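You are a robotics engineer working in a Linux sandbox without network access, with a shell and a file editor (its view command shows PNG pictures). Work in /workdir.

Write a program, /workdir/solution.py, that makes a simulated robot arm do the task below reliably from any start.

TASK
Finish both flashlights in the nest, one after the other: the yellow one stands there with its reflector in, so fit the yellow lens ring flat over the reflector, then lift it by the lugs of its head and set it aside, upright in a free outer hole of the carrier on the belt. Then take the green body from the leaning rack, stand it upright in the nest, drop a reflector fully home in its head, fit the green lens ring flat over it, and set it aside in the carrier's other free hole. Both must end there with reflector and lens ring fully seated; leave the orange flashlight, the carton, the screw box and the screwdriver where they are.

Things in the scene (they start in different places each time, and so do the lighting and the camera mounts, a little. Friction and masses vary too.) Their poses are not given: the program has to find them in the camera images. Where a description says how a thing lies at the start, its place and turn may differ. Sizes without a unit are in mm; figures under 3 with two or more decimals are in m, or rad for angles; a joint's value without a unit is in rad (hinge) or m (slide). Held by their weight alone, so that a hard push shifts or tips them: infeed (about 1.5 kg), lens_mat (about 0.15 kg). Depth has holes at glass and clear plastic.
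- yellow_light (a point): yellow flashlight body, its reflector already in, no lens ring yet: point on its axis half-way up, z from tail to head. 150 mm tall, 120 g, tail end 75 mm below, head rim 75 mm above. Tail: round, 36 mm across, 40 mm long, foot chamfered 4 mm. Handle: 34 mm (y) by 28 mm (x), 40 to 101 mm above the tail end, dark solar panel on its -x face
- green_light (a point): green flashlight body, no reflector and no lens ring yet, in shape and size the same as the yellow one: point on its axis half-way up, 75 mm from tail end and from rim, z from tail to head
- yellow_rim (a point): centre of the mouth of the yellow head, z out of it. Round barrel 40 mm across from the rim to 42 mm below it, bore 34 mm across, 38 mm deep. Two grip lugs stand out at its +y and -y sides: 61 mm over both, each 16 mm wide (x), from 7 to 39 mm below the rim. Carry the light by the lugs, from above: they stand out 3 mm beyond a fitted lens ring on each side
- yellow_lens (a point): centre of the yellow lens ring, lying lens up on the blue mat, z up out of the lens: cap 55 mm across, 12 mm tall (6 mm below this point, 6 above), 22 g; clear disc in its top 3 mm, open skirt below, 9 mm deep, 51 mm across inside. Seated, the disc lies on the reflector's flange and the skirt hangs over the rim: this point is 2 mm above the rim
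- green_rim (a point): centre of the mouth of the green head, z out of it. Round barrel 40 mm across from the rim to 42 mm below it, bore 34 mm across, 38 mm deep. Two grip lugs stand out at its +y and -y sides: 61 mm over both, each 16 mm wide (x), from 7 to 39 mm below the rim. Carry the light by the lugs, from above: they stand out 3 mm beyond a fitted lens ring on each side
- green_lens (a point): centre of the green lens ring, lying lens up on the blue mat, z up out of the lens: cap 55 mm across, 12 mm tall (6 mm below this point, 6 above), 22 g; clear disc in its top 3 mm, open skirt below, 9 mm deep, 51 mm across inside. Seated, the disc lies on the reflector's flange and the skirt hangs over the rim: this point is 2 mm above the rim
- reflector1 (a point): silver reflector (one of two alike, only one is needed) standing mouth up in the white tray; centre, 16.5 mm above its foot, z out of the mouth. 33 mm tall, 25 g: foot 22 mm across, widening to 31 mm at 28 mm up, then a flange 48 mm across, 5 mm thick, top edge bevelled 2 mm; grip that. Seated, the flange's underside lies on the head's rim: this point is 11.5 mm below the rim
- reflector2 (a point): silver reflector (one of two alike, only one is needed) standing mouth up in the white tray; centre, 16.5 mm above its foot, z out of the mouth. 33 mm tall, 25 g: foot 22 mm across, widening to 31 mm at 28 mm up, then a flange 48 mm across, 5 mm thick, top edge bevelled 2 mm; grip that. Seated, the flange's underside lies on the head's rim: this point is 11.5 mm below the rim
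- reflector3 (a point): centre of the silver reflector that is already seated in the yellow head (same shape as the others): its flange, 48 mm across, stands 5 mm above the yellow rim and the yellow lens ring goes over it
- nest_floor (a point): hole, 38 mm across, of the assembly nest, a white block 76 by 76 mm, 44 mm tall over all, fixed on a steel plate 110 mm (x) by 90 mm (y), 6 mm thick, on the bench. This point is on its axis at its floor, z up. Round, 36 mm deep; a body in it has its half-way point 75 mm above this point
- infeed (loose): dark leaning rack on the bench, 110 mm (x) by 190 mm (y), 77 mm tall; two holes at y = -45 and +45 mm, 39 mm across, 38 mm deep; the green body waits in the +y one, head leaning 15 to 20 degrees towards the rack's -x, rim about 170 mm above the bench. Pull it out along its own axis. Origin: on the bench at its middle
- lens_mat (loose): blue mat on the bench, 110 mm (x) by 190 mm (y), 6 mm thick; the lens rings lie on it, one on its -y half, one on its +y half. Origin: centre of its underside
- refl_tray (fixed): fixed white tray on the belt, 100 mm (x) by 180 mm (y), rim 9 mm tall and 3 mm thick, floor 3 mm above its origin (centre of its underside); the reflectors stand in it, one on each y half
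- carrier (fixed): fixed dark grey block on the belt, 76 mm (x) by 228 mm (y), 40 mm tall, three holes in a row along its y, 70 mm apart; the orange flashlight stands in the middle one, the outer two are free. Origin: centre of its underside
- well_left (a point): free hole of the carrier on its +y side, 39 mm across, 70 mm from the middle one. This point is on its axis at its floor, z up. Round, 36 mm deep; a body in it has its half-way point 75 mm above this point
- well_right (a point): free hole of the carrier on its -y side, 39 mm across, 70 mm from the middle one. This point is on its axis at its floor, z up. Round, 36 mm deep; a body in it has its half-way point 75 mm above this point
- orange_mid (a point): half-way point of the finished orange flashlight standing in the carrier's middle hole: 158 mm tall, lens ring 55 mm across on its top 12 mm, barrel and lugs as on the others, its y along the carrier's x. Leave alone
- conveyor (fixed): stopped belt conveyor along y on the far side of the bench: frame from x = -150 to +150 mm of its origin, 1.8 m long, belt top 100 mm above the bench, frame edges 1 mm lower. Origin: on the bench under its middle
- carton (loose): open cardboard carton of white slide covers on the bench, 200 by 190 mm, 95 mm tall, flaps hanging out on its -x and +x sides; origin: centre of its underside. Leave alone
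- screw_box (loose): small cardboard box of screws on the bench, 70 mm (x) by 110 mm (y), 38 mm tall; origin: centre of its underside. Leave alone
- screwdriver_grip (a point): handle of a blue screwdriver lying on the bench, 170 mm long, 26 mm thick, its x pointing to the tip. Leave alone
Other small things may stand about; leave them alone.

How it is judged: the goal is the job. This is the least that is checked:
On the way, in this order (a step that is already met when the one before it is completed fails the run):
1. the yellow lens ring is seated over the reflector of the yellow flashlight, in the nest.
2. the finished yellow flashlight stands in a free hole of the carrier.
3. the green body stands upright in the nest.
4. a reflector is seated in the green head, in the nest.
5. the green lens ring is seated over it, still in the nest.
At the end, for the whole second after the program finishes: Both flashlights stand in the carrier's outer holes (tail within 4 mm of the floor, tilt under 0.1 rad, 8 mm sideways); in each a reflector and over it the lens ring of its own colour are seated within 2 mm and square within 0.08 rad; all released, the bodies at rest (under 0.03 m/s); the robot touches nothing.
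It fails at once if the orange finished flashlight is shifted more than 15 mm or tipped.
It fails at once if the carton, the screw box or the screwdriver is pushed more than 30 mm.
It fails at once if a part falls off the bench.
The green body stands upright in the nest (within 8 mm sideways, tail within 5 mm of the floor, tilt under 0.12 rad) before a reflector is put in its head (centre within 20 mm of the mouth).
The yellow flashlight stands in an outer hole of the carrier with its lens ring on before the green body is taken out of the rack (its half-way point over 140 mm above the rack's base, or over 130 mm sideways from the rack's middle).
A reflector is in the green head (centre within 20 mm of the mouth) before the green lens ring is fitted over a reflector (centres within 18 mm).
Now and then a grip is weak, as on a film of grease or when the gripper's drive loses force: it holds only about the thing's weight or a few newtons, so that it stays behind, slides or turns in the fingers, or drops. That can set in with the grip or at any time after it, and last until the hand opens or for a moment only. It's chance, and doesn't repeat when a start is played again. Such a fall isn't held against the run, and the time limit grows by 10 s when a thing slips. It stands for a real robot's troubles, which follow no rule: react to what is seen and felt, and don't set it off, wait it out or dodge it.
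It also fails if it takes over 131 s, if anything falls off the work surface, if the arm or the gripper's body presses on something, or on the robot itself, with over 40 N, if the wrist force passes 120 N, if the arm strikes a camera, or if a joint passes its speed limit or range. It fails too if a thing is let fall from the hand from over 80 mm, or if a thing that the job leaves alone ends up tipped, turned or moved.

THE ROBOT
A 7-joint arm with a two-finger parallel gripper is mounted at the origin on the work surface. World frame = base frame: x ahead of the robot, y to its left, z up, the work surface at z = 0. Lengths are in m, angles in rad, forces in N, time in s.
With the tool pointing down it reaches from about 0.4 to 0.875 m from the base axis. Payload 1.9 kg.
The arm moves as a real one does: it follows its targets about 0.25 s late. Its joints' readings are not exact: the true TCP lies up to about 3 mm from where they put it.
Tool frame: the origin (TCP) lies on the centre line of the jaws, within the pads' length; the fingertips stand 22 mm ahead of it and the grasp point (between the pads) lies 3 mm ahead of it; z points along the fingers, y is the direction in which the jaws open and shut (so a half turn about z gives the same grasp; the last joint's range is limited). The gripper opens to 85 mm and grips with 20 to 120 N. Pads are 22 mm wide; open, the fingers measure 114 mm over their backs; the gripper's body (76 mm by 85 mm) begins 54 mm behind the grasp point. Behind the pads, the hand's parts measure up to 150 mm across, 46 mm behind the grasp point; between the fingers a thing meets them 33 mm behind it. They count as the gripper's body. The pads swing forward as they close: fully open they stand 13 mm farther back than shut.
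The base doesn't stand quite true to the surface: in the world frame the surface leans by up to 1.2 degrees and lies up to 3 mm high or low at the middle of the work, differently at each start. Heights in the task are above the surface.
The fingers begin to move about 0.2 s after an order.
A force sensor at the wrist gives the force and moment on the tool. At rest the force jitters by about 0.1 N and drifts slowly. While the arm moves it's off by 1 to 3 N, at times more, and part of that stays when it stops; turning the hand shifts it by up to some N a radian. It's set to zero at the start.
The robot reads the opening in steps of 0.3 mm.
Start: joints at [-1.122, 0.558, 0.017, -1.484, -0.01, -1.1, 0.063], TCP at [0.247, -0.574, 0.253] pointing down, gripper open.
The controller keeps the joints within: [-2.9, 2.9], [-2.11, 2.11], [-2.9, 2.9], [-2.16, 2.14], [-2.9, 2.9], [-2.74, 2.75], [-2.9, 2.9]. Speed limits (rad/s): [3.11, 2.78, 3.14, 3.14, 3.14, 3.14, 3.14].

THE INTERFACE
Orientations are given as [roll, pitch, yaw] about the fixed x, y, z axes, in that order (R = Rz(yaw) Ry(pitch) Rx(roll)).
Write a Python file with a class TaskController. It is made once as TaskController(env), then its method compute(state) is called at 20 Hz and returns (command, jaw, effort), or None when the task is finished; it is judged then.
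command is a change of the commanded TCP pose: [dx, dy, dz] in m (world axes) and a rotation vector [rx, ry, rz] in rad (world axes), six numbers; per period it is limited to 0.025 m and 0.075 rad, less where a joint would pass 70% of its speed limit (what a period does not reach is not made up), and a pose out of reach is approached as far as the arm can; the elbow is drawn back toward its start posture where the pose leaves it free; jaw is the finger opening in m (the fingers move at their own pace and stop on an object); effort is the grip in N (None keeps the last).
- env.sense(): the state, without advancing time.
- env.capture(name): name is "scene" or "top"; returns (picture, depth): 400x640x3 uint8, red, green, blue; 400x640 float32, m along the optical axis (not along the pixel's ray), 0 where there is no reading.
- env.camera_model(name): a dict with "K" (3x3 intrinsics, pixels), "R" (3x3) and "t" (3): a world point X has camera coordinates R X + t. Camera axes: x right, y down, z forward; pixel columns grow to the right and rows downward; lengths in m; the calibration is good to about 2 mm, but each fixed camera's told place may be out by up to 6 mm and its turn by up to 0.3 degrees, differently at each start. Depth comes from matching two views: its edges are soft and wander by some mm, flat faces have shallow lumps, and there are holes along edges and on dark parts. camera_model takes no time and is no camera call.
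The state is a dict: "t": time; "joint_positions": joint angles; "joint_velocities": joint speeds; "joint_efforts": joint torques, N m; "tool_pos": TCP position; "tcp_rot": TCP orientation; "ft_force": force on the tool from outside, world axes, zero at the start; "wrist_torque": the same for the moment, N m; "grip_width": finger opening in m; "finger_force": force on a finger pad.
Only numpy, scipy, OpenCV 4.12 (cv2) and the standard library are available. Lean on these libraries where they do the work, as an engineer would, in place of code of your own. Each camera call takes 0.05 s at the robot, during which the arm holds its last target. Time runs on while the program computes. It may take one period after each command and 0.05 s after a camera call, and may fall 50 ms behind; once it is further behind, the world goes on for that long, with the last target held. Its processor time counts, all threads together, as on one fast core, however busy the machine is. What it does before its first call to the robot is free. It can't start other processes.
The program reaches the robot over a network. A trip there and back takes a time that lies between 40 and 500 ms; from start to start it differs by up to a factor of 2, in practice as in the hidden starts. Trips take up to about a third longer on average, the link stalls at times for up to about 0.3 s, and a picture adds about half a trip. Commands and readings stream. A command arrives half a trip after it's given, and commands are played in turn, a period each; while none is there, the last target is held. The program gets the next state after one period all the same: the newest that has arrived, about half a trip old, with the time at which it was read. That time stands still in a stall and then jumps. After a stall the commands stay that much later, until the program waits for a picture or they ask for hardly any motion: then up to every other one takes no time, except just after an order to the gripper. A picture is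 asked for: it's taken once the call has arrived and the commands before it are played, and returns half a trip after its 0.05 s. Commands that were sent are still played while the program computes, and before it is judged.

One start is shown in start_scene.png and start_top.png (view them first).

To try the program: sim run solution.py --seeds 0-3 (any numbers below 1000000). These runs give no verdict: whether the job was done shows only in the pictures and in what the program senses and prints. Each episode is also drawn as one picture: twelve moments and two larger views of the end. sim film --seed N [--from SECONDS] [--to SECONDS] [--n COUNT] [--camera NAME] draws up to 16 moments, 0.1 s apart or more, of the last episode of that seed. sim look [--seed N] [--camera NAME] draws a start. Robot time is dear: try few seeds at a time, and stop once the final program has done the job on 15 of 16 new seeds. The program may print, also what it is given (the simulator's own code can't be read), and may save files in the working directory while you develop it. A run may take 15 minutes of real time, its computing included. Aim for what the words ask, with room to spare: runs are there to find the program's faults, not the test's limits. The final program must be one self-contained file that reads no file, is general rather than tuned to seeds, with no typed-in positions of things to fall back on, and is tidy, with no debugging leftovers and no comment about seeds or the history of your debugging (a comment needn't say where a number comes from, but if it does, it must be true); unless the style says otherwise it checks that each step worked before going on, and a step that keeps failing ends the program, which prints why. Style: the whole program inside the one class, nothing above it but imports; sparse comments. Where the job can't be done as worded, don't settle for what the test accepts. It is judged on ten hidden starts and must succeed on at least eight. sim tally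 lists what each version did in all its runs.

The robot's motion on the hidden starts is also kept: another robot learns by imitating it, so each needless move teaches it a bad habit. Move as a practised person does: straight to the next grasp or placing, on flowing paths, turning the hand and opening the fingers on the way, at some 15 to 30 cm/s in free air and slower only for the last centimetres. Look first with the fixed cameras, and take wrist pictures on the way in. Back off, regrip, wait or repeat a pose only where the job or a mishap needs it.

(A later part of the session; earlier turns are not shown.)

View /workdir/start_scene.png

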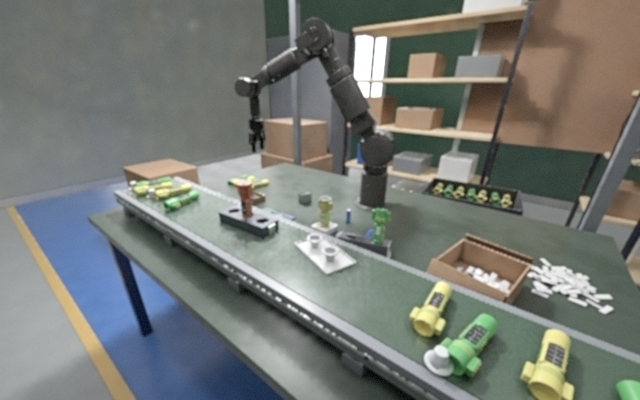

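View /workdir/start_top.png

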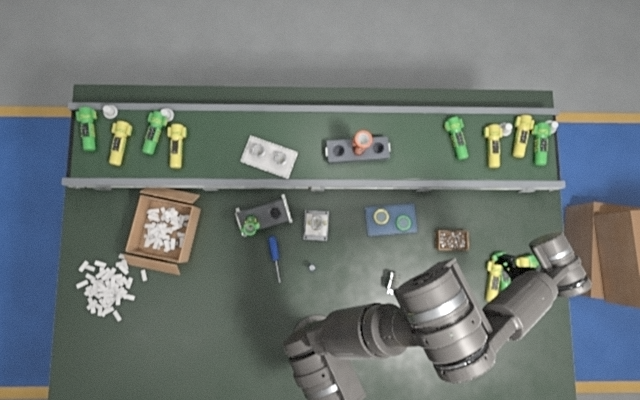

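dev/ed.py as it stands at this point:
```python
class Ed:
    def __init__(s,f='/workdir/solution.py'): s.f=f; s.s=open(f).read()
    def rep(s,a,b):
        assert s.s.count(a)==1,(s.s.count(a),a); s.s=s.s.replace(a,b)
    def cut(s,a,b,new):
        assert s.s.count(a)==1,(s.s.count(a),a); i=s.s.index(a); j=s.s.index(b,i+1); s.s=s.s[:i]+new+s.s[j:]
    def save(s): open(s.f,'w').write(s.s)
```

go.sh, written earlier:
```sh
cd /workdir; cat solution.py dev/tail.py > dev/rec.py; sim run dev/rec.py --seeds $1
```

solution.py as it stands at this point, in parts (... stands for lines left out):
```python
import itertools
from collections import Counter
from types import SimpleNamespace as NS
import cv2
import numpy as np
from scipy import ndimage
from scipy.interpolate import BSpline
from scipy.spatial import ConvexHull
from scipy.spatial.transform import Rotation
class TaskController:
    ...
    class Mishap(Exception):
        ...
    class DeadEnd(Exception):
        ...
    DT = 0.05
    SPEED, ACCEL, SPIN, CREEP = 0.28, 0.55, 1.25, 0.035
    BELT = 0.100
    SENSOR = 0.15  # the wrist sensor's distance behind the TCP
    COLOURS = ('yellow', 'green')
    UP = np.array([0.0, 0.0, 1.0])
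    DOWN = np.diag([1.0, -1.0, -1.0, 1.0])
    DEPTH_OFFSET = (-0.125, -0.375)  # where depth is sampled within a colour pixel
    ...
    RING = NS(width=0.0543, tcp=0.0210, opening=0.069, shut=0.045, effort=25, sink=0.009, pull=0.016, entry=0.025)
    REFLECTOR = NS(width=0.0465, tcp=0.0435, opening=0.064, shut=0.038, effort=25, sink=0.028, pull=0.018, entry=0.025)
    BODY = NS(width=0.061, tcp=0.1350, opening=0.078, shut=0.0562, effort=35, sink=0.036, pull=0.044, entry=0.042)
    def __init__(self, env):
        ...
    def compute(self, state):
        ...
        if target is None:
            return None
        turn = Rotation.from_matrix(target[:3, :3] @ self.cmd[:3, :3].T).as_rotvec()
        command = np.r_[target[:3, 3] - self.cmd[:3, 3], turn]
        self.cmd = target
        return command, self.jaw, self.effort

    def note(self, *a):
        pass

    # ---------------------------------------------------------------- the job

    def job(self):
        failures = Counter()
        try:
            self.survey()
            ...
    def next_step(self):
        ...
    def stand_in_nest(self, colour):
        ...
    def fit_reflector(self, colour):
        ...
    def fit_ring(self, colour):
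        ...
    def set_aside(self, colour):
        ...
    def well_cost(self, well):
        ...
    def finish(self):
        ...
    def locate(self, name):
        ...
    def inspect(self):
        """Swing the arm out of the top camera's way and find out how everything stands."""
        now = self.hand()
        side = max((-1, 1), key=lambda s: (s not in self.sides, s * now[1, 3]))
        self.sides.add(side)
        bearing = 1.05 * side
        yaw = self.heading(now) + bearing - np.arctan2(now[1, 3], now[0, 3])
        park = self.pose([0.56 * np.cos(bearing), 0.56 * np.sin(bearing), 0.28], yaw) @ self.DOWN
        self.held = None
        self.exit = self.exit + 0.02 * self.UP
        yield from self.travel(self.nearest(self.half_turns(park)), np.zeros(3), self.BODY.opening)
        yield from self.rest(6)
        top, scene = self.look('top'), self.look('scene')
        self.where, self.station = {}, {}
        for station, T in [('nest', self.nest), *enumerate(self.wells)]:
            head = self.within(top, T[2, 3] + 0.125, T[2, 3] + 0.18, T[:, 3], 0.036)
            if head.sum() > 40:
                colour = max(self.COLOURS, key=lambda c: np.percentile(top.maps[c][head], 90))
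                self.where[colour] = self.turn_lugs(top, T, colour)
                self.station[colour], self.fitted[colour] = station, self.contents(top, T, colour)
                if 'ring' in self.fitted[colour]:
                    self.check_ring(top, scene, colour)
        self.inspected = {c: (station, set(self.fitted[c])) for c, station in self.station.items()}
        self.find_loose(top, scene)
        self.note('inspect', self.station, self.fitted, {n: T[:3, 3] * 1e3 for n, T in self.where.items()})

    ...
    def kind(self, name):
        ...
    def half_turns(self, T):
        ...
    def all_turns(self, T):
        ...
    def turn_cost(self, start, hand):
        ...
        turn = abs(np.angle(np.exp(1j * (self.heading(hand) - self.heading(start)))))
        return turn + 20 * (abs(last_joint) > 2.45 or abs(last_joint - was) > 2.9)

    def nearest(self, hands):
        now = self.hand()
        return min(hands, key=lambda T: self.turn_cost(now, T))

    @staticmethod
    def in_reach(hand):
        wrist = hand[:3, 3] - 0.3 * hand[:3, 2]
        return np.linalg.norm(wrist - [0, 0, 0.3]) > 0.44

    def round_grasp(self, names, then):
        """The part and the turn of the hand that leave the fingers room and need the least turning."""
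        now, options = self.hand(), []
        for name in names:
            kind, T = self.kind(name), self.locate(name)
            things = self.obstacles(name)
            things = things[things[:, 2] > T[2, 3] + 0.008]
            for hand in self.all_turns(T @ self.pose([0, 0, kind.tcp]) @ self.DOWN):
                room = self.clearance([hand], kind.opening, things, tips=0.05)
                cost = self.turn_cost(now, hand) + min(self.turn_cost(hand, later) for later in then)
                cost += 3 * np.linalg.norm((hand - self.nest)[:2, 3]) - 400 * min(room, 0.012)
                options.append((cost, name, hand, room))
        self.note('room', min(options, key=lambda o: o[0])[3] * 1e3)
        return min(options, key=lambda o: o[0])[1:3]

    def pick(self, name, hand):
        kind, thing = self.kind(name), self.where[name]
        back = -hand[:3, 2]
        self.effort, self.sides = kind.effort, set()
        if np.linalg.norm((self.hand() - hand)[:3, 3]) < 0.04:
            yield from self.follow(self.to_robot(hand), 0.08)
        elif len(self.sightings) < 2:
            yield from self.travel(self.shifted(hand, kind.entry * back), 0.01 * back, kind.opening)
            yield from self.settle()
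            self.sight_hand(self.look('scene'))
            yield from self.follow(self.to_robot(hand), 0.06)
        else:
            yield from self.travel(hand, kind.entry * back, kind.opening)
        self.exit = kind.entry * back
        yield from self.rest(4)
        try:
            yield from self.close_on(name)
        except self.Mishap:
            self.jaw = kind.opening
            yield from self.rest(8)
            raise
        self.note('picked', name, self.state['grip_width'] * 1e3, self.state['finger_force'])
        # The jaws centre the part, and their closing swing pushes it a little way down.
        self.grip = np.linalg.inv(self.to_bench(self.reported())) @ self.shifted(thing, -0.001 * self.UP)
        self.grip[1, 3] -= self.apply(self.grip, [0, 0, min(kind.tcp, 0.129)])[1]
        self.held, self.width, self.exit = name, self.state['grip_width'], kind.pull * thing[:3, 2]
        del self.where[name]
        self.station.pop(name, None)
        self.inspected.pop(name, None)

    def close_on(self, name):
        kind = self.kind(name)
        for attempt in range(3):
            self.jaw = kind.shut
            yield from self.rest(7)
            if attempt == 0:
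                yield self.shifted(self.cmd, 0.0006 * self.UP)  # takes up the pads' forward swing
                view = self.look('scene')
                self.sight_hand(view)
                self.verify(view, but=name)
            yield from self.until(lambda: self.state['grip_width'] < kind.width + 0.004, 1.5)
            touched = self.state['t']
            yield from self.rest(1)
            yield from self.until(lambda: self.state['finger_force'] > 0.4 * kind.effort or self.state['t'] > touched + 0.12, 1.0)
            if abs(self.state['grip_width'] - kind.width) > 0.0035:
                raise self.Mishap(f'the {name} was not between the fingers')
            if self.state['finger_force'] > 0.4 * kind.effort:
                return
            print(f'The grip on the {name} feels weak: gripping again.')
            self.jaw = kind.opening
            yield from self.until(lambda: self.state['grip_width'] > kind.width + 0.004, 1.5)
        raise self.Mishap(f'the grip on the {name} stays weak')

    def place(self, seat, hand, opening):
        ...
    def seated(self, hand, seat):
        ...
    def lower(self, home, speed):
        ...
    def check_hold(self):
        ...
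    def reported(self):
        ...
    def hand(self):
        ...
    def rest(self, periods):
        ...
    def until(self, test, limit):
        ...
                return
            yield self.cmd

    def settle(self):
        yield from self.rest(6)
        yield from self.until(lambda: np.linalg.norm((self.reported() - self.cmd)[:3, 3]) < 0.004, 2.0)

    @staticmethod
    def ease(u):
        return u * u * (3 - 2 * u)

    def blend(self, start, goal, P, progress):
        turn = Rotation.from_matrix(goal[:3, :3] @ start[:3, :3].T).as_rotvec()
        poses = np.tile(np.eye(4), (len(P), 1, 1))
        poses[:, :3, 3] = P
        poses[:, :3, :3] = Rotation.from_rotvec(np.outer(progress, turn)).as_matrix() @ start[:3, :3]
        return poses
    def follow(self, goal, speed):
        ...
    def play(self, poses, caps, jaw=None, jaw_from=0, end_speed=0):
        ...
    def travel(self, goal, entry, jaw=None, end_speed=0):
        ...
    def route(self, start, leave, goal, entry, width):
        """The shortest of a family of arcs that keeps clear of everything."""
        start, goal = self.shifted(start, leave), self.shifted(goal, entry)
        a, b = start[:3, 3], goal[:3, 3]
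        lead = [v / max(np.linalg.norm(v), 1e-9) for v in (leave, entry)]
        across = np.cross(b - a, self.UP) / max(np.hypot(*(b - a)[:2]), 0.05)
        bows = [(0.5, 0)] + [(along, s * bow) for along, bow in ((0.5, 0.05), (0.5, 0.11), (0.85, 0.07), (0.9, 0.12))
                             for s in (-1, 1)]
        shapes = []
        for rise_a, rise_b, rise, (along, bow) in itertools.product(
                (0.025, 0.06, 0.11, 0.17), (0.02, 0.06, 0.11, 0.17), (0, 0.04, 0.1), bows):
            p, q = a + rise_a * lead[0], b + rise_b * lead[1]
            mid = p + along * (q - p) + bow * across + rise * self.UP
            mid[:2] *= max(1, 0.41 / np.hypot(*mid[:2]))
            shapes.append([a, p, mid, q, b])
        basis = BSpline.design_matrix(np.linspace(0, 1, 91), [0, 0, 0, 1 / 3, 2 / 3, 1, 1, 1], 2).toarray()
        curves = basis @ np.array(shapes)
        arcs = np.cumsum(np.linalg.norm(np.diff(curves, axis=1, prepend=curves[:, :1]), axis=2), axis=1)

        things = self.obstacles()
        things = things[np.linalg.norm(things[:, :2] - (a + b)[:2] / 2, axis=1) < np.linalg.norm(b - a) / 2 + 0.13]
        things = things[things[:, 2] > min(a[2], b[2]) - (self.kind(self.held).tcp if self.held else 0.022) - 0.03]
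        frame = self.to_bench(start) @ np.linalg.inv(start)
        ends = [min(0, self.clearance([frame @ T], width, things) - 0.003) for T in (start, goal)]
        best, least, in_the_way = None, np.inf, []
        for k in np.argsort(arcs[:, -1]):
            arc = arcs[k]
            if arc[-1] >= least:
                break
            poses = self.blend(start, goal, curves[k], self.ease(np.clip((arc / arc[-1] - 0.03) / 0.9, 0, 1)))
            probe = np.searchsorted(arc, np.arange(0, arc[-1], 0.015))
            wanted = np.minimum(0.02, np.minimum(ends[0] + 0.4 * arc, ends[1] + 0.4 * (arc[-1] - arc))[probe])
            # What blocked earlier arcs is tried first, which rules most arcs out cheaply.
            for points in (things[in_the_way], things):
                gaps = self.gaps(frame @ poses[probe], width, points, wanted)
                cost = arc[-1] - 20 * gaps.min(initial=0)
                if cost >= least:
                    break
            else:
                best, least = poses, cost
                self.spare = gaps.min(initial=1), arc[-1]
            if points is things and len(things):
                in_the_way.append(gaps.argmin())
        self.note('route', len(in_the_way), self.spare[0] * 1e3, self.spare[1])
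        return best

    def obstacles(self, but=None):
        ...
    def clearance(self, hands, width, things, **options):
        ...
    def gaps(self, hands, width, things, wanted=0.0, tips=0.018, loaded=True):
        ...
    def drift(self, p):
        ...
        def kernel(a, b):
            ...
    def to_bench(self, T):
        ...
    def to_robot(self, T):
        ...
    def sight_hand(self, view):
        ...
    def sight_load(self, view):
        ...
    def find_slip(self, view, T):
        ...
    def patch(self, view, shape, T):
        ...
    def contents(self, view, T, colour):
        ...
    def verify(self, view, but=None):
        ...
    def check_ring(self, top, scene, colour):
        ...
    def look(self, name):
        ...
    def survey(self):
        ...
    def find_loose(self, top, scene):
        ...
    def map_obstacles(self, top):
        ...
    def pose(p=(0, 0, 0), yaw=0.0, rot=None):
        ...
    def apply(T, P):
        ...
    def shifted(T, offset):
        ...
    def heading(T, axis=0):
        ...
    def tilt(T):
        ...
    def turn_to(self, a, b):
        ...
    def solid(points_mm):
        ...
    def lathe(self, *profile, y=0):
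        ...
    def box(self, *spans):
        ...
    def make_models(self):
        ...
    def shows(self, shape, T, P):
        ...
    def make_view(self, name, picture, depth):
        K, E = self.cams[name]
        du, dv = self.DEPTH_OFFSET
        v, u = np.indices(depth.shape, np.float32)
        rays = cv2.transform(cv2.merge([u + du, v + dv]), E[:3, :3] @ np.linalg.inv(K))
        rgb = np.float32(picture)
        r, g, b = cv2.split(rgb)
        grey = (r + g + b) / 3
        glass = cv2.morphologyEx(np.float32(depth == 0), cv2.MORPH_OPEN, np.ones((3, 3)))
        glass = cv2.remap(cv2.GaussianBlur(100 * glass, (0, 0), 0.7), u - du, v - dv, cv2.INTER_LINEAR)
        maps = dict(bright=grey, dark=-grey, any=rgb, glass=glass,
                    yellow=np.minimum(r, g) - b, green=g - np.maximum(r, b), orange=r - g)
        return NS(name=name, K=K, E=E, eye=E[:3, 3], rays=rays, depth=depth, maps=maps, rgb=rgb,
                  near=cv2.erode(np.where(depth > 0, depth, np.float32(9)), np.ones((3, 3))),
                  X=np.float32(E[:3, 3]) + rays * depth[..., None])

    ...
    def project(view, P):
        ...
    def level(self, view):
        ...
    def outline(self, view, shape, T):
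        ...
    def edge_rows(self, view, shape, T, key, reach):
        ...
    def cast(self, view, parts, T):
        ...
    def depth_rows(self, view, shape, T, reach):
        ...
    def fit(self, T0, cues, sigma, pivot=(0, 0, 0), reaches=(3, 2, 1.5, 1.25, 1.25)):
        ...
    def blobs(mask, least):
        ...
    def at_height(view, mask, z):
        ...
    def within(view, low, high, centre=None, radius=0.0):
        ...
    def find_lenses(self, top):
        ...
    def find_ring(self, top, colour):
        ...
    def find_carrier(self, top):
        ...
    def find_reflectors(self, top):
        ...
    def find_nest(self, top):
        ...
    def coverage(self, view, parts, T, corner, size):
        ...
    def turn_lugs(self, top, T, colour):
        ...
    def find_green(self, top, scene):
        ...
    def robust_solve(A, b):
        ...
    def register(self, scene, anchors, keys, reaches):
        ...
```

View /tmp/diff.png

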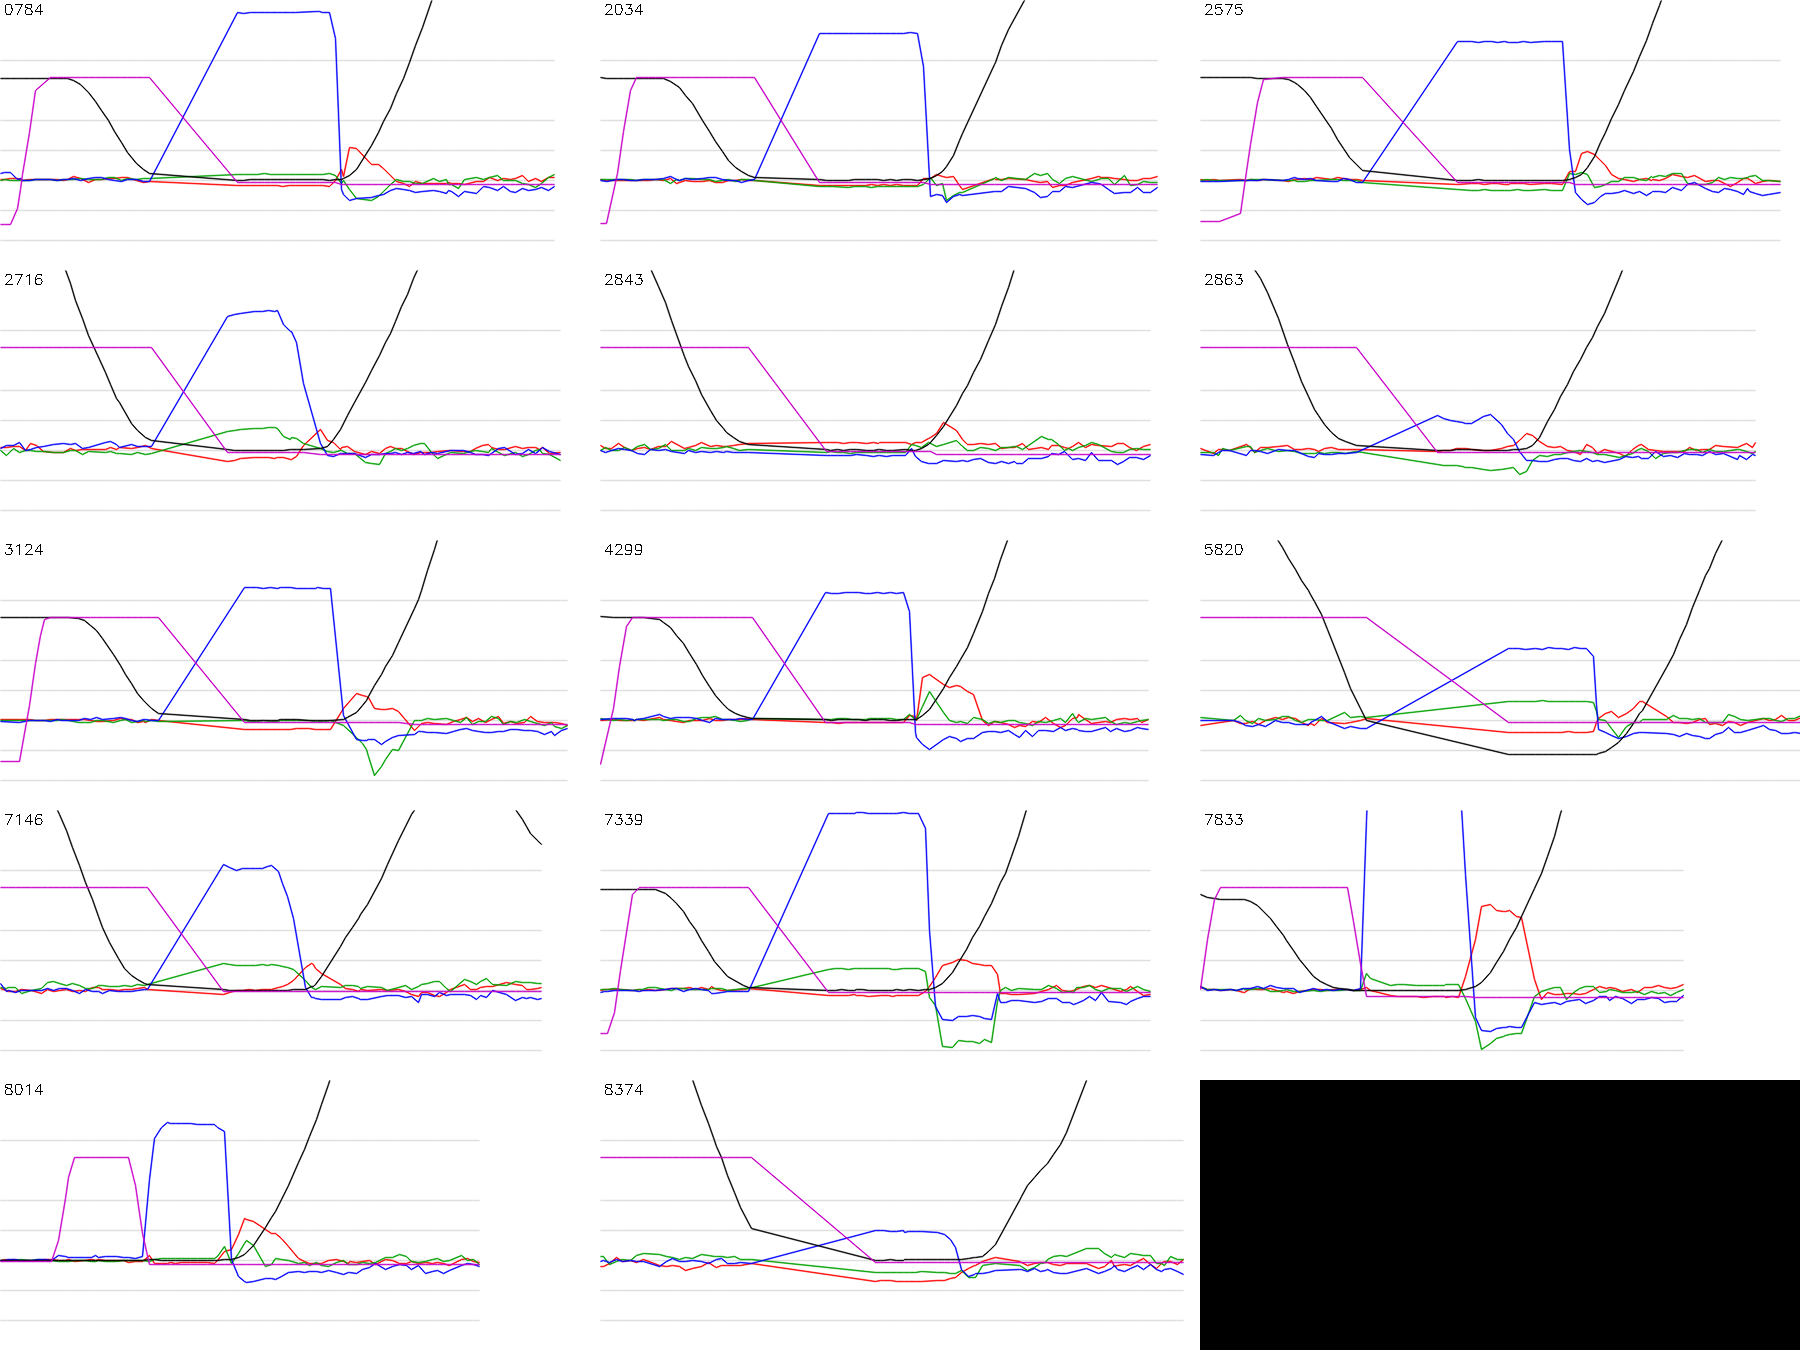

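```bash
cd /workdir && cat > /tmp/h.py <<'E'
import pickle,glob,numpy as np,sys
from scipy.spatial.transform import Rotation as R
np.set_printoptions(precision=1,suppress=True,linewidth=220)
for f in sorted(glob.glob('data/run_*.pkl')) if len(sys.argv)<2 else ['data/run_%s.pkl'%k for k in sys.argv[1:]]:
    d=pickle.load(open(f,'rb')); L=d['log']; held=[l[3] for l in L]
    i=held.index('green')
    g=[s['where']['green'] for s in d['shots'] if 'green' in s['where']][0]; G=d['M'][:3,:3].T@g[:3,:3]
    T=lambda st:(np.array(st['tool_pos']),R.from_euler('xyz',st['tcp_rot']).as_matrix())
    p0,R0=T(L[i][0]); tail=R0.T@(-0.125*G[:,2])
    X=np.array([G.T@(T(l[0])[0]+T(l[0])[1]@tail-p0-R0@tail) for l in L[i:i+45]])*1e3
    Pp=np.array([G.T@(T(l[0])[0]-p0) for l in L[i:i+45]])*1e3
    F=np.array([G.T@(np.array(l[0]['ft_force'])-L[i-14][0]['ft_force']) for l in L[i:i+45]])
    z=np.maximum.accumulate(X[:,2]); hs=[2,5,10,15,20,30,38,45]
    I=lambda v:np.interp(hs,z,v)
    print(f[-8:-4],'tcp x',I(Pp[:,0]),'tail x',I(X[:,0]),'y',I(X[:,1]),'Fx',I(F[:,0]),'Fy',I(F[:,1]), 'err0',G.T@(p0-L[i-1][1][:3,3])*1e3)
E
python3 /tmp/h.py
```

```text
0784 tcp x [-1.1 -1.5 -1.8 -2.  -2.2 -3.9 -4.5 -4.3] tail x [-1.5 -1.9 -2.3 -2.3 -2.4 -4.6 -5.4 -5.4] y [1.6 1.8 1.  0.8 0.6 0.8 1.3 2.6] Fx [-0.1 -0.1 -0.5 -0.4 -0.2  1.1  0.6 -0.5] Fy [1.2 0.8 0.7 1.  1.4 1.3 1.1 1.1] err0 [ 0.8 -0.3  1.5]
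2034 tcp x [-1.5 -2.2 -2.7 -3.  -3.1 -3.  -2.8 -1.7] tail x [-1.9 -2.7 -3.2 -3.4 -3.6 -3.7 -3.6 -2.5] y [-2.2 -3.1 -3.5 -3.5 -3.4 -3.3 -4.2 -6.8] Fx [ 1.2  1.2  1.5  1.7  1.9  1.6 -1.2 -0.9] Fy [ 1.3  4.4  5.3  4.3  3.6  3.1 -0.2  0.1] err0 [-0.1  0.7  1.2]
2575 tcp x [-0.3 -0.7 -1.5 -1.8 -2.2 -3.6 -5.1 -5.1] tail x [-0.4 -0.9 -1.8 -2.1 -2.4 -4.1 -5.9 -6.1] y [1.2 2.  1.5 1.1 1.1 1.5 2.5 4.4] Fx [ 1.9  1.9  2.4  2.9  3.2  2.5  0.8 -0.3] Fy [-1.3 -0.6 -0.6  0.5  0.5 -0.6 -0.7  0. ] err0 [ 0.8 -0.5  1.7]
2716 tcp x [-1.9 -1.8 -1.1 -0.2  0.3  0.8  1.6  2.6] tail x [-2.4 -2.5 -1.6 -0.5  0.1  0.8  1.8  2.8] y [-2.1 -2.1 -1.4 -0.5 -0.1  0.1  0.7 -0.8] Fx [ 0.7  0.2 -0.2 -0.6 -1.2 -1.  -0.3 -0.4] Fy [-0.  -0.2 -0.2 -0.4 -1.2 -2.3 -0.3  0.4] err0 [-1.8 -1.9  1.1]
2843 tcp x [-1.6 -2.7 -4.  -4.5 -4.7 -3.7 -2.9 -2.4] tail x [-2.3 -3.7 -5.1 -5.7 -5.8 -4.5 -3.5 -3. ] y [-2.6 -2.2 -1.5 -2.1 -2.5 -1.8 -1.1 -1.5] Fx [ 0.3  1.   3.   2.2  0.9 -0.3 -0.4 -0.4] Fy [ 0.  -0.4 -0.3  0.2 -0.2 -0.8 -0.5 -1. ] err0 [ 0.5 -0.3  0.8]
2863 tcp x [-2.9 -3.6 -3.5 -3.  -1.6  0.1  0.4  0.5] tail x [-3.8 -4.7 -4.5 -3.7 -1.9  0.1  0.3  0.3] y [1.1 1.9 2.4 2.7 2.5 1.7 1.5 2.1] Fx [-0.2 -0.  -0.1 -0.2  0.2 -0.5 -0.3  0.2] Fy [-0.3 -0.4 -0.4 -0.5 -0.2 -0.6  0.4  0.1] err0 [-0.1 -0.   0.9]
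3124 tcp x [-0.7 -0.7 -0.6 -0.5 -0.5 -0.5 -0.3  0.9] tail x [-0.8 -0.8 -0.7 -0.7 -0.7 -0.9 -0.6  0.6] y [-0.9 -1.  -0.9 -0.6 -0.4 -0.  -0.7 -2.6] Fx [ 2.1  2.2  1.9  1.8  1.5  1.6 -0.7 -1.1] Fy [ 0.4  0.7  0.6  0.3 -0.2 -0.2  0.   0.6] err0 [ 0.6 -0.2  0.9]
4299 tcp x [-0.5 -1.1 -1.7 -1.8 -1.8 -2.5 -3.9 -5.4] tail x [-0.6 -1.4 -2.1 -2.  -2.1 -2.8 -4.6 -6.5] y [-0.9 -1.2 -1.3 -1.2 -1.  -0.2  0.7  3.5] Fx [ 1.6  1.5  1.2  1.1  1.1  1.8  0.1 -0.7] Fy [ 2.5  1.6  0.8  0.7  0.4 -0.4 -0.5 -0.4] err0 [ 0.8 -0.1  1.5]
5820 tcp x [-4.3 -4.9 -5.5 -6.2 -6.8 -5.4 -2.7  0.8] tail x [-4.3 -5.  -5.7 -6.5 -7.3 -5.9 -3.2  0.2] y [ 2.   1.5  1.6  1.7  1.9  2.5  5.5 10.3] Fx [ 1.4  1.8  1.   0.2 -0.6 -1.7 -1.6 -1.3] Fy [-0.   0.6  0.4  0.2  0.  -0.1 -0.4 -0.1] err0 [ 3.2 -0.  13. ]
7146 tcp x [-1.8 -3.1 -3.5 -3.6 -2.7 -1.3 -0.9 -0.6] tail x [-2.2 -4.  -4.4 -4.4 -3.3 -1.6 -1.2 -1. ] y [-0.3 -0.6 -0.7 -0.8 -0.7 -0.2  0.6  2.7] Fx [ 3.8  2.5  1.7  0.9  0.1 -0.2  0.   0.2] Fy [ 0.5  0.4  0.2 -0.1 -0.1 -0.4 -0.5 -1. ] err0 [-0.5 -0.1  1.5]
7339 tcp x [ 0.1 -0.5 -1.3 -1.7 -2.  -2.9 -2.8 -2.6] tail x [ 0.2 -0.6 -1.5 -1.9 -2.3 -3.4 -3.4 -3.3] y [1.  1.6 1.1 1.  1.1 2.2 3.2 4.3] Fx [ 0.5  1.4  3.1  2.7  2.5  2.6  0.4 -0.4] Fy [-0.1 -0.1  0.1  0.  -0.3 -1.7  0.4  0. ] err0 [ 0.7 -0.4  1.5]
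7833 tcp x [ 0.  -0.5 -1.9 -3.3 -4.2 -3.7 -2.7 -1.9] tail x [ 0.1 -0.5 -2.1 -3.6 -4.6 -4.  -3.1 -2.3] y [1.7 3.1 3.6 3.3 3.5 2.8 2.3 2.7] Fx [ 1.3  1.3  2.2  2.4  1.7 -0.3 -0.1 -0.1] Fy [-2.2 -1.8 -0.4 -0.3 -0.3  0.4 -0.   0.2] err0 [ 0.6 -0.4  1.6]
8014 tcp x [-0.  -0.7 -0.6 -0.3 -0.1  0.3  0.6  1.9] tail x [-0.2 -0.7 -0.6 -0.3 -0.   0.3  0.6  1.9] y [2.9 3.  2.6 2.6 2.6 2.3 1.8 0.3] Fx [0.3 0.9 0.7 0.5 0.9 0.4 0.1 0. ] Fy [-2.4  0.4  0.8  0.4  0.3  0.4  0.1  1. ] err0 [ 0.1 -2.4 -0. ]
8374 tcp x [-0.5 -0.7 -0.5 -0.1  0.2  0.6  0.2  0.6] tail x [-0.7 -0.9 -0.6 -0.2  0.3  0.8  0.3  0.7] y [ 1.4  1.2  1.3  1.4  1.5  1.5  1.3 -0.8] Fx [ 0.1  0.7  0.6  0.4  0.2 -0.  -0.3 -0.3] Fy [-1.1 -0.9 -0.9 -1.  -1.1 -1.1  0.5  0.5] err0 [-0.1 -1.2  0.8]
```

```bash
cd /workdir/dev && cat > /tmp/e1.py <<'E'
import sys; sys.path.insert(0,'/workdir/dev')
from ed import Ed
e=Ed()
e.rep("""        self.inspected.pop(name, None)

""","""        self.inspected.pop(name, None)
        if kind is self.BODY:
            # Joint friction draws the rising hand towards the base, which would drag the body in its hole.
            outward = self.cmd[:3, 3] * [1, 1, 0]
            yield self.shifted(self.cmd, 0.002 * outward / np.linalg.norm(outward))

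""")
e.rep("""                self.where[colour] = self.turn_lugs(top, T, colour)
                self.station[colour], self.fitted[colour] = station, self.contents(top, T, colour)
                if 'ring' in self.fitted[colour]:
                    self.check_ring(top, scene, colour)
""","""                self.where[colour], self.station[colour] = self.turn_lugs(top, T, colour), station
                contents = self.contents(top, T, colour)
                if contents is not None:
                    self.fitted[colour] = contents
                    if 'ring' in contents:
                        self.check_ring(top, scene, colour)
""")
e.save()
E
python3 /tmp/e1.py; cd /workdir; cp solution.py dev/src.py
cat > dev/strip.py <<'E'
import re
s=open('/workdir/dev/src.py').read()
s=s.replace("    def note(self, *a):\n        pass\n\n","")
s=''.join(l for l in s.splitlines(True) if 'self.note(' not in l and 'self.spare' not in l)
s=s.replace("    @staticmethod\n    def tilt(T):\n        return np.arccos(min(1.0, T[2, 2]))\n\n","")
open('/workdir/solution.py','w').write(s)
E
python3 dev/strip.py; awk 'length>120{print NR": "length": "$0}' solution.py
python3 - <<'E'
import re
s=open('/workdir/solution.py').read()
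for n in re.findall(r'def (\w+)',s):
    if len(re.findall(r'\b'+n+r'\b',s))<2: print('unused',n)
for n in 'body standing hanging loaded flange mouth bore finished ring lens reflector block plate wells hand orange dark bright glass'.split(): print(n,s.count("'"+n+"'"),end='; ')
E
python3 -m pyflakes solution.py 2>&1 | head; cat dev/fake.py | head -50
```

```text
31: 130:     # width: the opening read when it is gripped. tcp: its height over the part's foot. sink: how far the part goes into its seat.
267: 130:             yield from self.until(lambda: self.state['finger_force'] > 0.4 * kind.effort or self.state['t'] > touched + 0.12, 1.0)
283: 130:         yield from self.travel(self.shifted(self.seated(hand, seat), hover), 0.012 * self.UP, end_speed=0 if look else self.CREEP)
295: 125:             home, way = yield from self.lower(self.to_robot(self.shifted(hand, nudge)), 0 if look or attempt else self.CREEP)
525: 123:         """Where the hand is seen less where the joints put it: a rigid error plus a local one, fitted to all sightings."""
531: 133:         return np.hstack([kernel(p, s.p) for s in self.sightings]) @ np.linalg.solve(K, np.hstack([s.drift for s in self.sightings]))
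542: 123:         T = self.fit(self.to_bench(self.reported()), [(view, 'hand', 'depth')], [0.006] * 3 + [0] * 3, reaches=(4, 3, 2)).T
545: 141:             self.sightings.append(NS(p=self.apply(told, [0, 0, -0.16]), drift=(f.T - told)[:3, 3], cov=np.diag([0.001, 0.001, 0.0015]) ** 2))
614: 155:         f = self.fit(T, [(top, 'lens', 'glass'), (scene, 'ring', 'any'), (scene, 'ring', 'depth')], [0.003, 0.003, 0.004, 0.1, 0.1, 0], pivot=(0, 0, 0.01))
651: 130:         self.sightings = [NS(p=middle, drift=-self.apply(self.to_bench_frame, middle) * self.UP, cov=np.diag([1, 1, 0.003]) ** 2)]
916: 122:             if max(lens.tint, key=lens.tint.get) != colour or not 0.35 < np.hypot(*lens.p[:2]) < 0.86 or not around.any():
986: 121:         head, read, seen = (z > 0.085) & (np.hypot(x, y) < 0.05), top.depth[window] > 0, top.maps[colour][window].ravel()
993: 128:             errors.append(np.sum((A @ np.linalg.lstsq(A, seen, rcond=None)[0] - seen) ** 2) * np.sum((upper - head)[read] ** 2))
unused __init__
unused compute
body 1; standing 5; hanging 2; loaded 1; flange 1; mouth 2; bore 1; finished 1; ring 13; lens 3; reflector 10; block 1; plate 1; wells 1; hand 3; orange 0; dark 2; bright 4; glass 4; # offline dry run: recorded start pictures, ideal arm
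import sys,pickle,numpy as np,time
sys.path.insert(0,'/workdir')
from solution import *
np.set_printoptions(precision=1, suppress=True, linewidth=200)
class Env:
    def __init__(s,D): s.D=D; s.st=dict(D['st'])
    def sense(s): return s.st
    def camera_model(s,n): return s.D[n+'_m']
    def capture(s,n): return s.D[n][0]
class C(TaskController):
    def note(s,*a):
        if a[0] not in('hand','load','lower','picked','placed'): print('%.1f'%s.state['t'],*a)
    def sight_load(s,v):pass
    def sight_hand(s,v):s.sightings.append(NS(**vars(s.sightings[0])))
    def verify(s,*a,**k):pass
    def pick(s,n,*a):
        s.w=s.kind(n).width; yield from super().pick(n,*a)
import glob
st0=pickle.load(open('/workdir/data/cap0.pkl','rb'))['st']
for f in sorted(glob.glob('/workdir/data/run_*')):
    R=pickle.load(open(f,'rb'));print(f[-8:-4]);gap=9
    e=Env(dict(st=st0,top=[R['shots'][0]['shot']],scene=[R['shots'][1]['shot']],top_m=R['models']['top'],scene_m=R['models']['scene']));c=C(e);mx=np.zeros(2)
    while True:
        t0=time.process_time();r=c.compute(e.st);dt=time.process_time()-t0
        if dt>.2:print('   cpu',round(dt,2))
        if r is None:break
        if c.held in c.COLOURS:
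            tail=(c.hand()@c.grip)[:3,3]
            if tail[2]<.262: gap=min(gap,np.hypot(*(tail-(c.wells[0]+c.wells[1])[:3,3]/2)[:2])-.0475)
        mx=np.maximum(mx,[np.linalg.norm(r[0][:3]),np.linalg.norm(r[0][3:])])
        e.st=dict(e.st,t=e.st['t']+.05,tool_pos=c.cmd[:3,3],tcp_rot=Rotation.from_matrix(c.cmd[:3,:3]).as_euler('xyz'),grip_width=max(r[1],c.w),finger_force=20,wrist_torque=np.zeros(3))
    print('END',e.st['t'],mx*1e3,'gap %.1f'%(gap*1e3))
```

```bash
cd /workdir && cat > /tmp/e2.py <<'E'
import sys; sys.path.insert(0,'/workdir/dev')
from ed import Ed
e=Ed('/workdir/dev/src.py')
e.rep("""    # width: the opening read when it is gripped. tcp: its height over the part's foot. sink: how far the part goes into its seat.
    # On a body the jaws stop short of the lens ring, so that a slip cannot strip it off.
""","""    # width: the opening read on the part. tcp: height of the grip over the part's foot. sink: depth of its seat.
    # pull, entry: lengths of the straight way out and in. On a body the jaws stop short of the lens ring.
""")
e.rep("""            yield from self.until(lambda: self.state['finger_force'] > 0.4 * kind.effort or self.state['t'] > touched + 0.12, 1.0)
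""","""            yield from self.until(lambda: firm() or self.state['t'] > touched + 0.12, 1.0)
""")
e.rep("""            if self.state['finger_force'] > 0.4 * kind.effort:
""","""            if firm():
""")
e.rep("""        kind = self.kind(name)
        for attempt in range(3):
""","""        def firm():
            return self.state['finger_force'] > 0.4 * kind.effort
        kind = self.kind(name)
        for attempt in range(3):
""")
e.rep("""        yield from self.travel(self.shifted(self.seated(hand, seat), hover), 0.012 * self.UP, end_speed=0 if look else self.CREEP)
""","""        speed = 0 if look else self.CREEP
        yield from self.travel(self.shifted(self.seated(hand, seat), hover), 0.012 * self.UP, end_speed=speed)
""")
e.rep("""self.lower(self.to_robot(self.shifted(hand, nudge)), 0 if look or attempt else self.CREEP)""","""self.lower(self.to_robot(self.shifted(hand, nudge)), 0 if attempt else speed)""")
e.rep("""\"\"\"Where the hand is seen less where the joints put it: a rigid error plus a local one, fitted to all sightings.\"\"\"""","""\"\"\"Where the hand is seen less where the joints put it: a rigid and a local error, fitted to the sightings.\"\"\"""")
e.rep("""        return np.hstack([kernel(p, s.p) for s in self.sightings]) @ np.linalg.solve(K, np.hstack([s.drift for s in self.sightings]))
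""","""        weights = np.linalg.solve(K, np.hstack([s.drift for s in self.sightings]))
        return np.hstack([kernel(p, s.p) for s in self.sightings]) @ weights
""")
e.rep("""        T = self.fit(self.to_bench(self.reported()), [(view, 'hand', 'depth')], [0.006] * 3 + [0] * 3, reaches=(4, 3, 2)).T
        f = self.fit(T, [(view, 'hand', 'depth'), (view, 'hand', 'any')], [0.004] * 3 + [0] * 3, reaches=(2, 1.5, 1.25))
""","""        cues = [(view, 'hand', 'depth'), (view, 'hand', 'any')]
        T = self.fit(self.to_bench(self.reported()), cues[:1], [0.006] * 3 + [0] * 3, reaches=(4, 3, 2)).T
        f = self.fit(T, cues, [0.004] * 3 + [0] * 3, reaches=(2, 1.5, 1.25))
""")
e.rep("""drift=(f.T - told)[:3, 3], cov=""","""drift=(f.T - told)[:3, 3],
                                     cov=""")
e.rep("""        f = self.fit(T, [(top, 'lens', 'glass'), (scene, 'ring', 'any'), (scene, 'ring', 'depth')], [0.003, 0.003, 0.004, 0.1, 0.1, 0], pivot=(0, 0, 0.01))
""","""        cues = [(top, 'lens', 'glass'), (scene, 'ring', 'any'), (scene, 'ring', 'depth')]
        f = self.fit(T, cues, [0.003, 0.003, 0.004, 0.1, 0.1, 0], pivot=(0, 0, 0.01))
""")
e.rep("""middle) * self.UP, cov=""","""middle) * self.UP,
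                             cov=""")
e.rep("""            if max(lens.tint, key=lens.tint.get) != colour or not 0.35 < np.hypot(*lens.p[:2]) < 0.86 or not around.any():
""","""            reachable = 0.35 < np.hypot(*lens.p[:2]) < 0.86
            if max(lens.tint, key=lens.tint.get) != colour or not reachable or not around.any():
""")
e.rep("""        head, read, seen = (z > 0.085) & (np.hypot(x, y) < 0.05), top.depth[window] > 0, top.maps[colour][window].ravel()
""","""        head, read = (z > 0.085) & (np.hypot(x, y) < 0.05), top.depth[window] > 0
        seen = top.maps[colour][window].ravel()
""")
e.rep("""            errors.append(np.sum((A @ np.linalg.lstsq(A, seen, rcond=None)[0] - seen) ** 2) * np.sum((upper - head)[read] ** 2))
""","""            misfit = A @ np.linalg.lstsq(A, seen, rcond=None)[0] - seen
            errors.append(np.sum(misfit ** 2) * np.sum((upper - head)[read] ** 2))
""")
e.rep(", orange=r - g)",")")
e.rep("options.append((cost, name, hand, room))","options.append((cost, name, hand))")
e.rep("        self.note('room', min(options, key=lambda o: o[0])[3] * 1e3)\n","")
e.rep("[0])[1:3]","[0])[1:]")
e.save()
E
python3 /tmp/e2.py && python3 dev/strip.py && awk 'length>120{print NR": "length}' solution.py; sed -i "s#cat solution.py dev/tail.py#cat dev/src.py dev/tail.py#" dev/go.sh; OMP_NUM_THREADS=1 python3 dev/fake.py 2>&1 | tail -45; grep -n "'body'\|rgb" solution.py
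```

```text
END 45.34999999999956 [14.4 65.3] gap 22.4
2716
   cpu 1.42
Both flashlights stand finished in the carrier.
END 44.049999999999635 [14.3 65.3] gap 15.9
2843
   cpu 1.88
Both flashlights stand finished in the carrier.
END 43.849999999999646 [14.3 64.9] gap 21.3
2863
   cpu 1.16
Both flashlights stand finished in the carrier.
END 45.49999999999955 [14.4 65. ] gap 16.7
3124
   cpu 0.88
Both flashlights stand finished in the carrier.
END 44.09999999999963 [14.4 65.2] gap 17.8
4299
   cpu 0.8
Both flashlights stand finished in the carrier.
END 46.4499999999995 [14.3 65. ] gap 14.8
5820
   cpu 0.73
Both flashlights stand finished in the carrier.
END 47.09999999999946 [14.4 63.5] gap 20.6
7146
   cpu 0.73
Both flashlights stand finished in the carrier.
END 43.499999999999666 [14.2 65.1] gap 21.3
7339
   cpu 0.95
Both flashlights stand finished in the carrier.
END 47.09999999999946 [14.3 65. ] gap 17.7
7833
   cpu 0.8
Both flashlights stand finished in the carrier.
END 45.649999999999544 [14.4 63.8] gap 19.2
8014
   cpu 1.16
Both flashlights stand finished in the carrier.
END 44.6499999999996 [14.3 64.2] gap 20.6
8374
   cpu 1.59
Both flashlights stand finished in the carrier.
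END 42.59999999999972 [14.3 65.5] gap 19.6
760:        rgb = np.float32(picture)
761:        r, g, b = cv2.split(rgb)
765:        maps = dict(bright=grey, dark=-grey, any=rgb, glass=glass,
767:        return NS(name=name, K=K, E=E, eye=E[:3, 3], rays=rays, depth=depth, maps=maps, rgb=rgb,
929:                red, _, blue = top.rgb[around].T
999:            parts, turned = self.shape['body'], T @ self.pose(yaw=turn)
```

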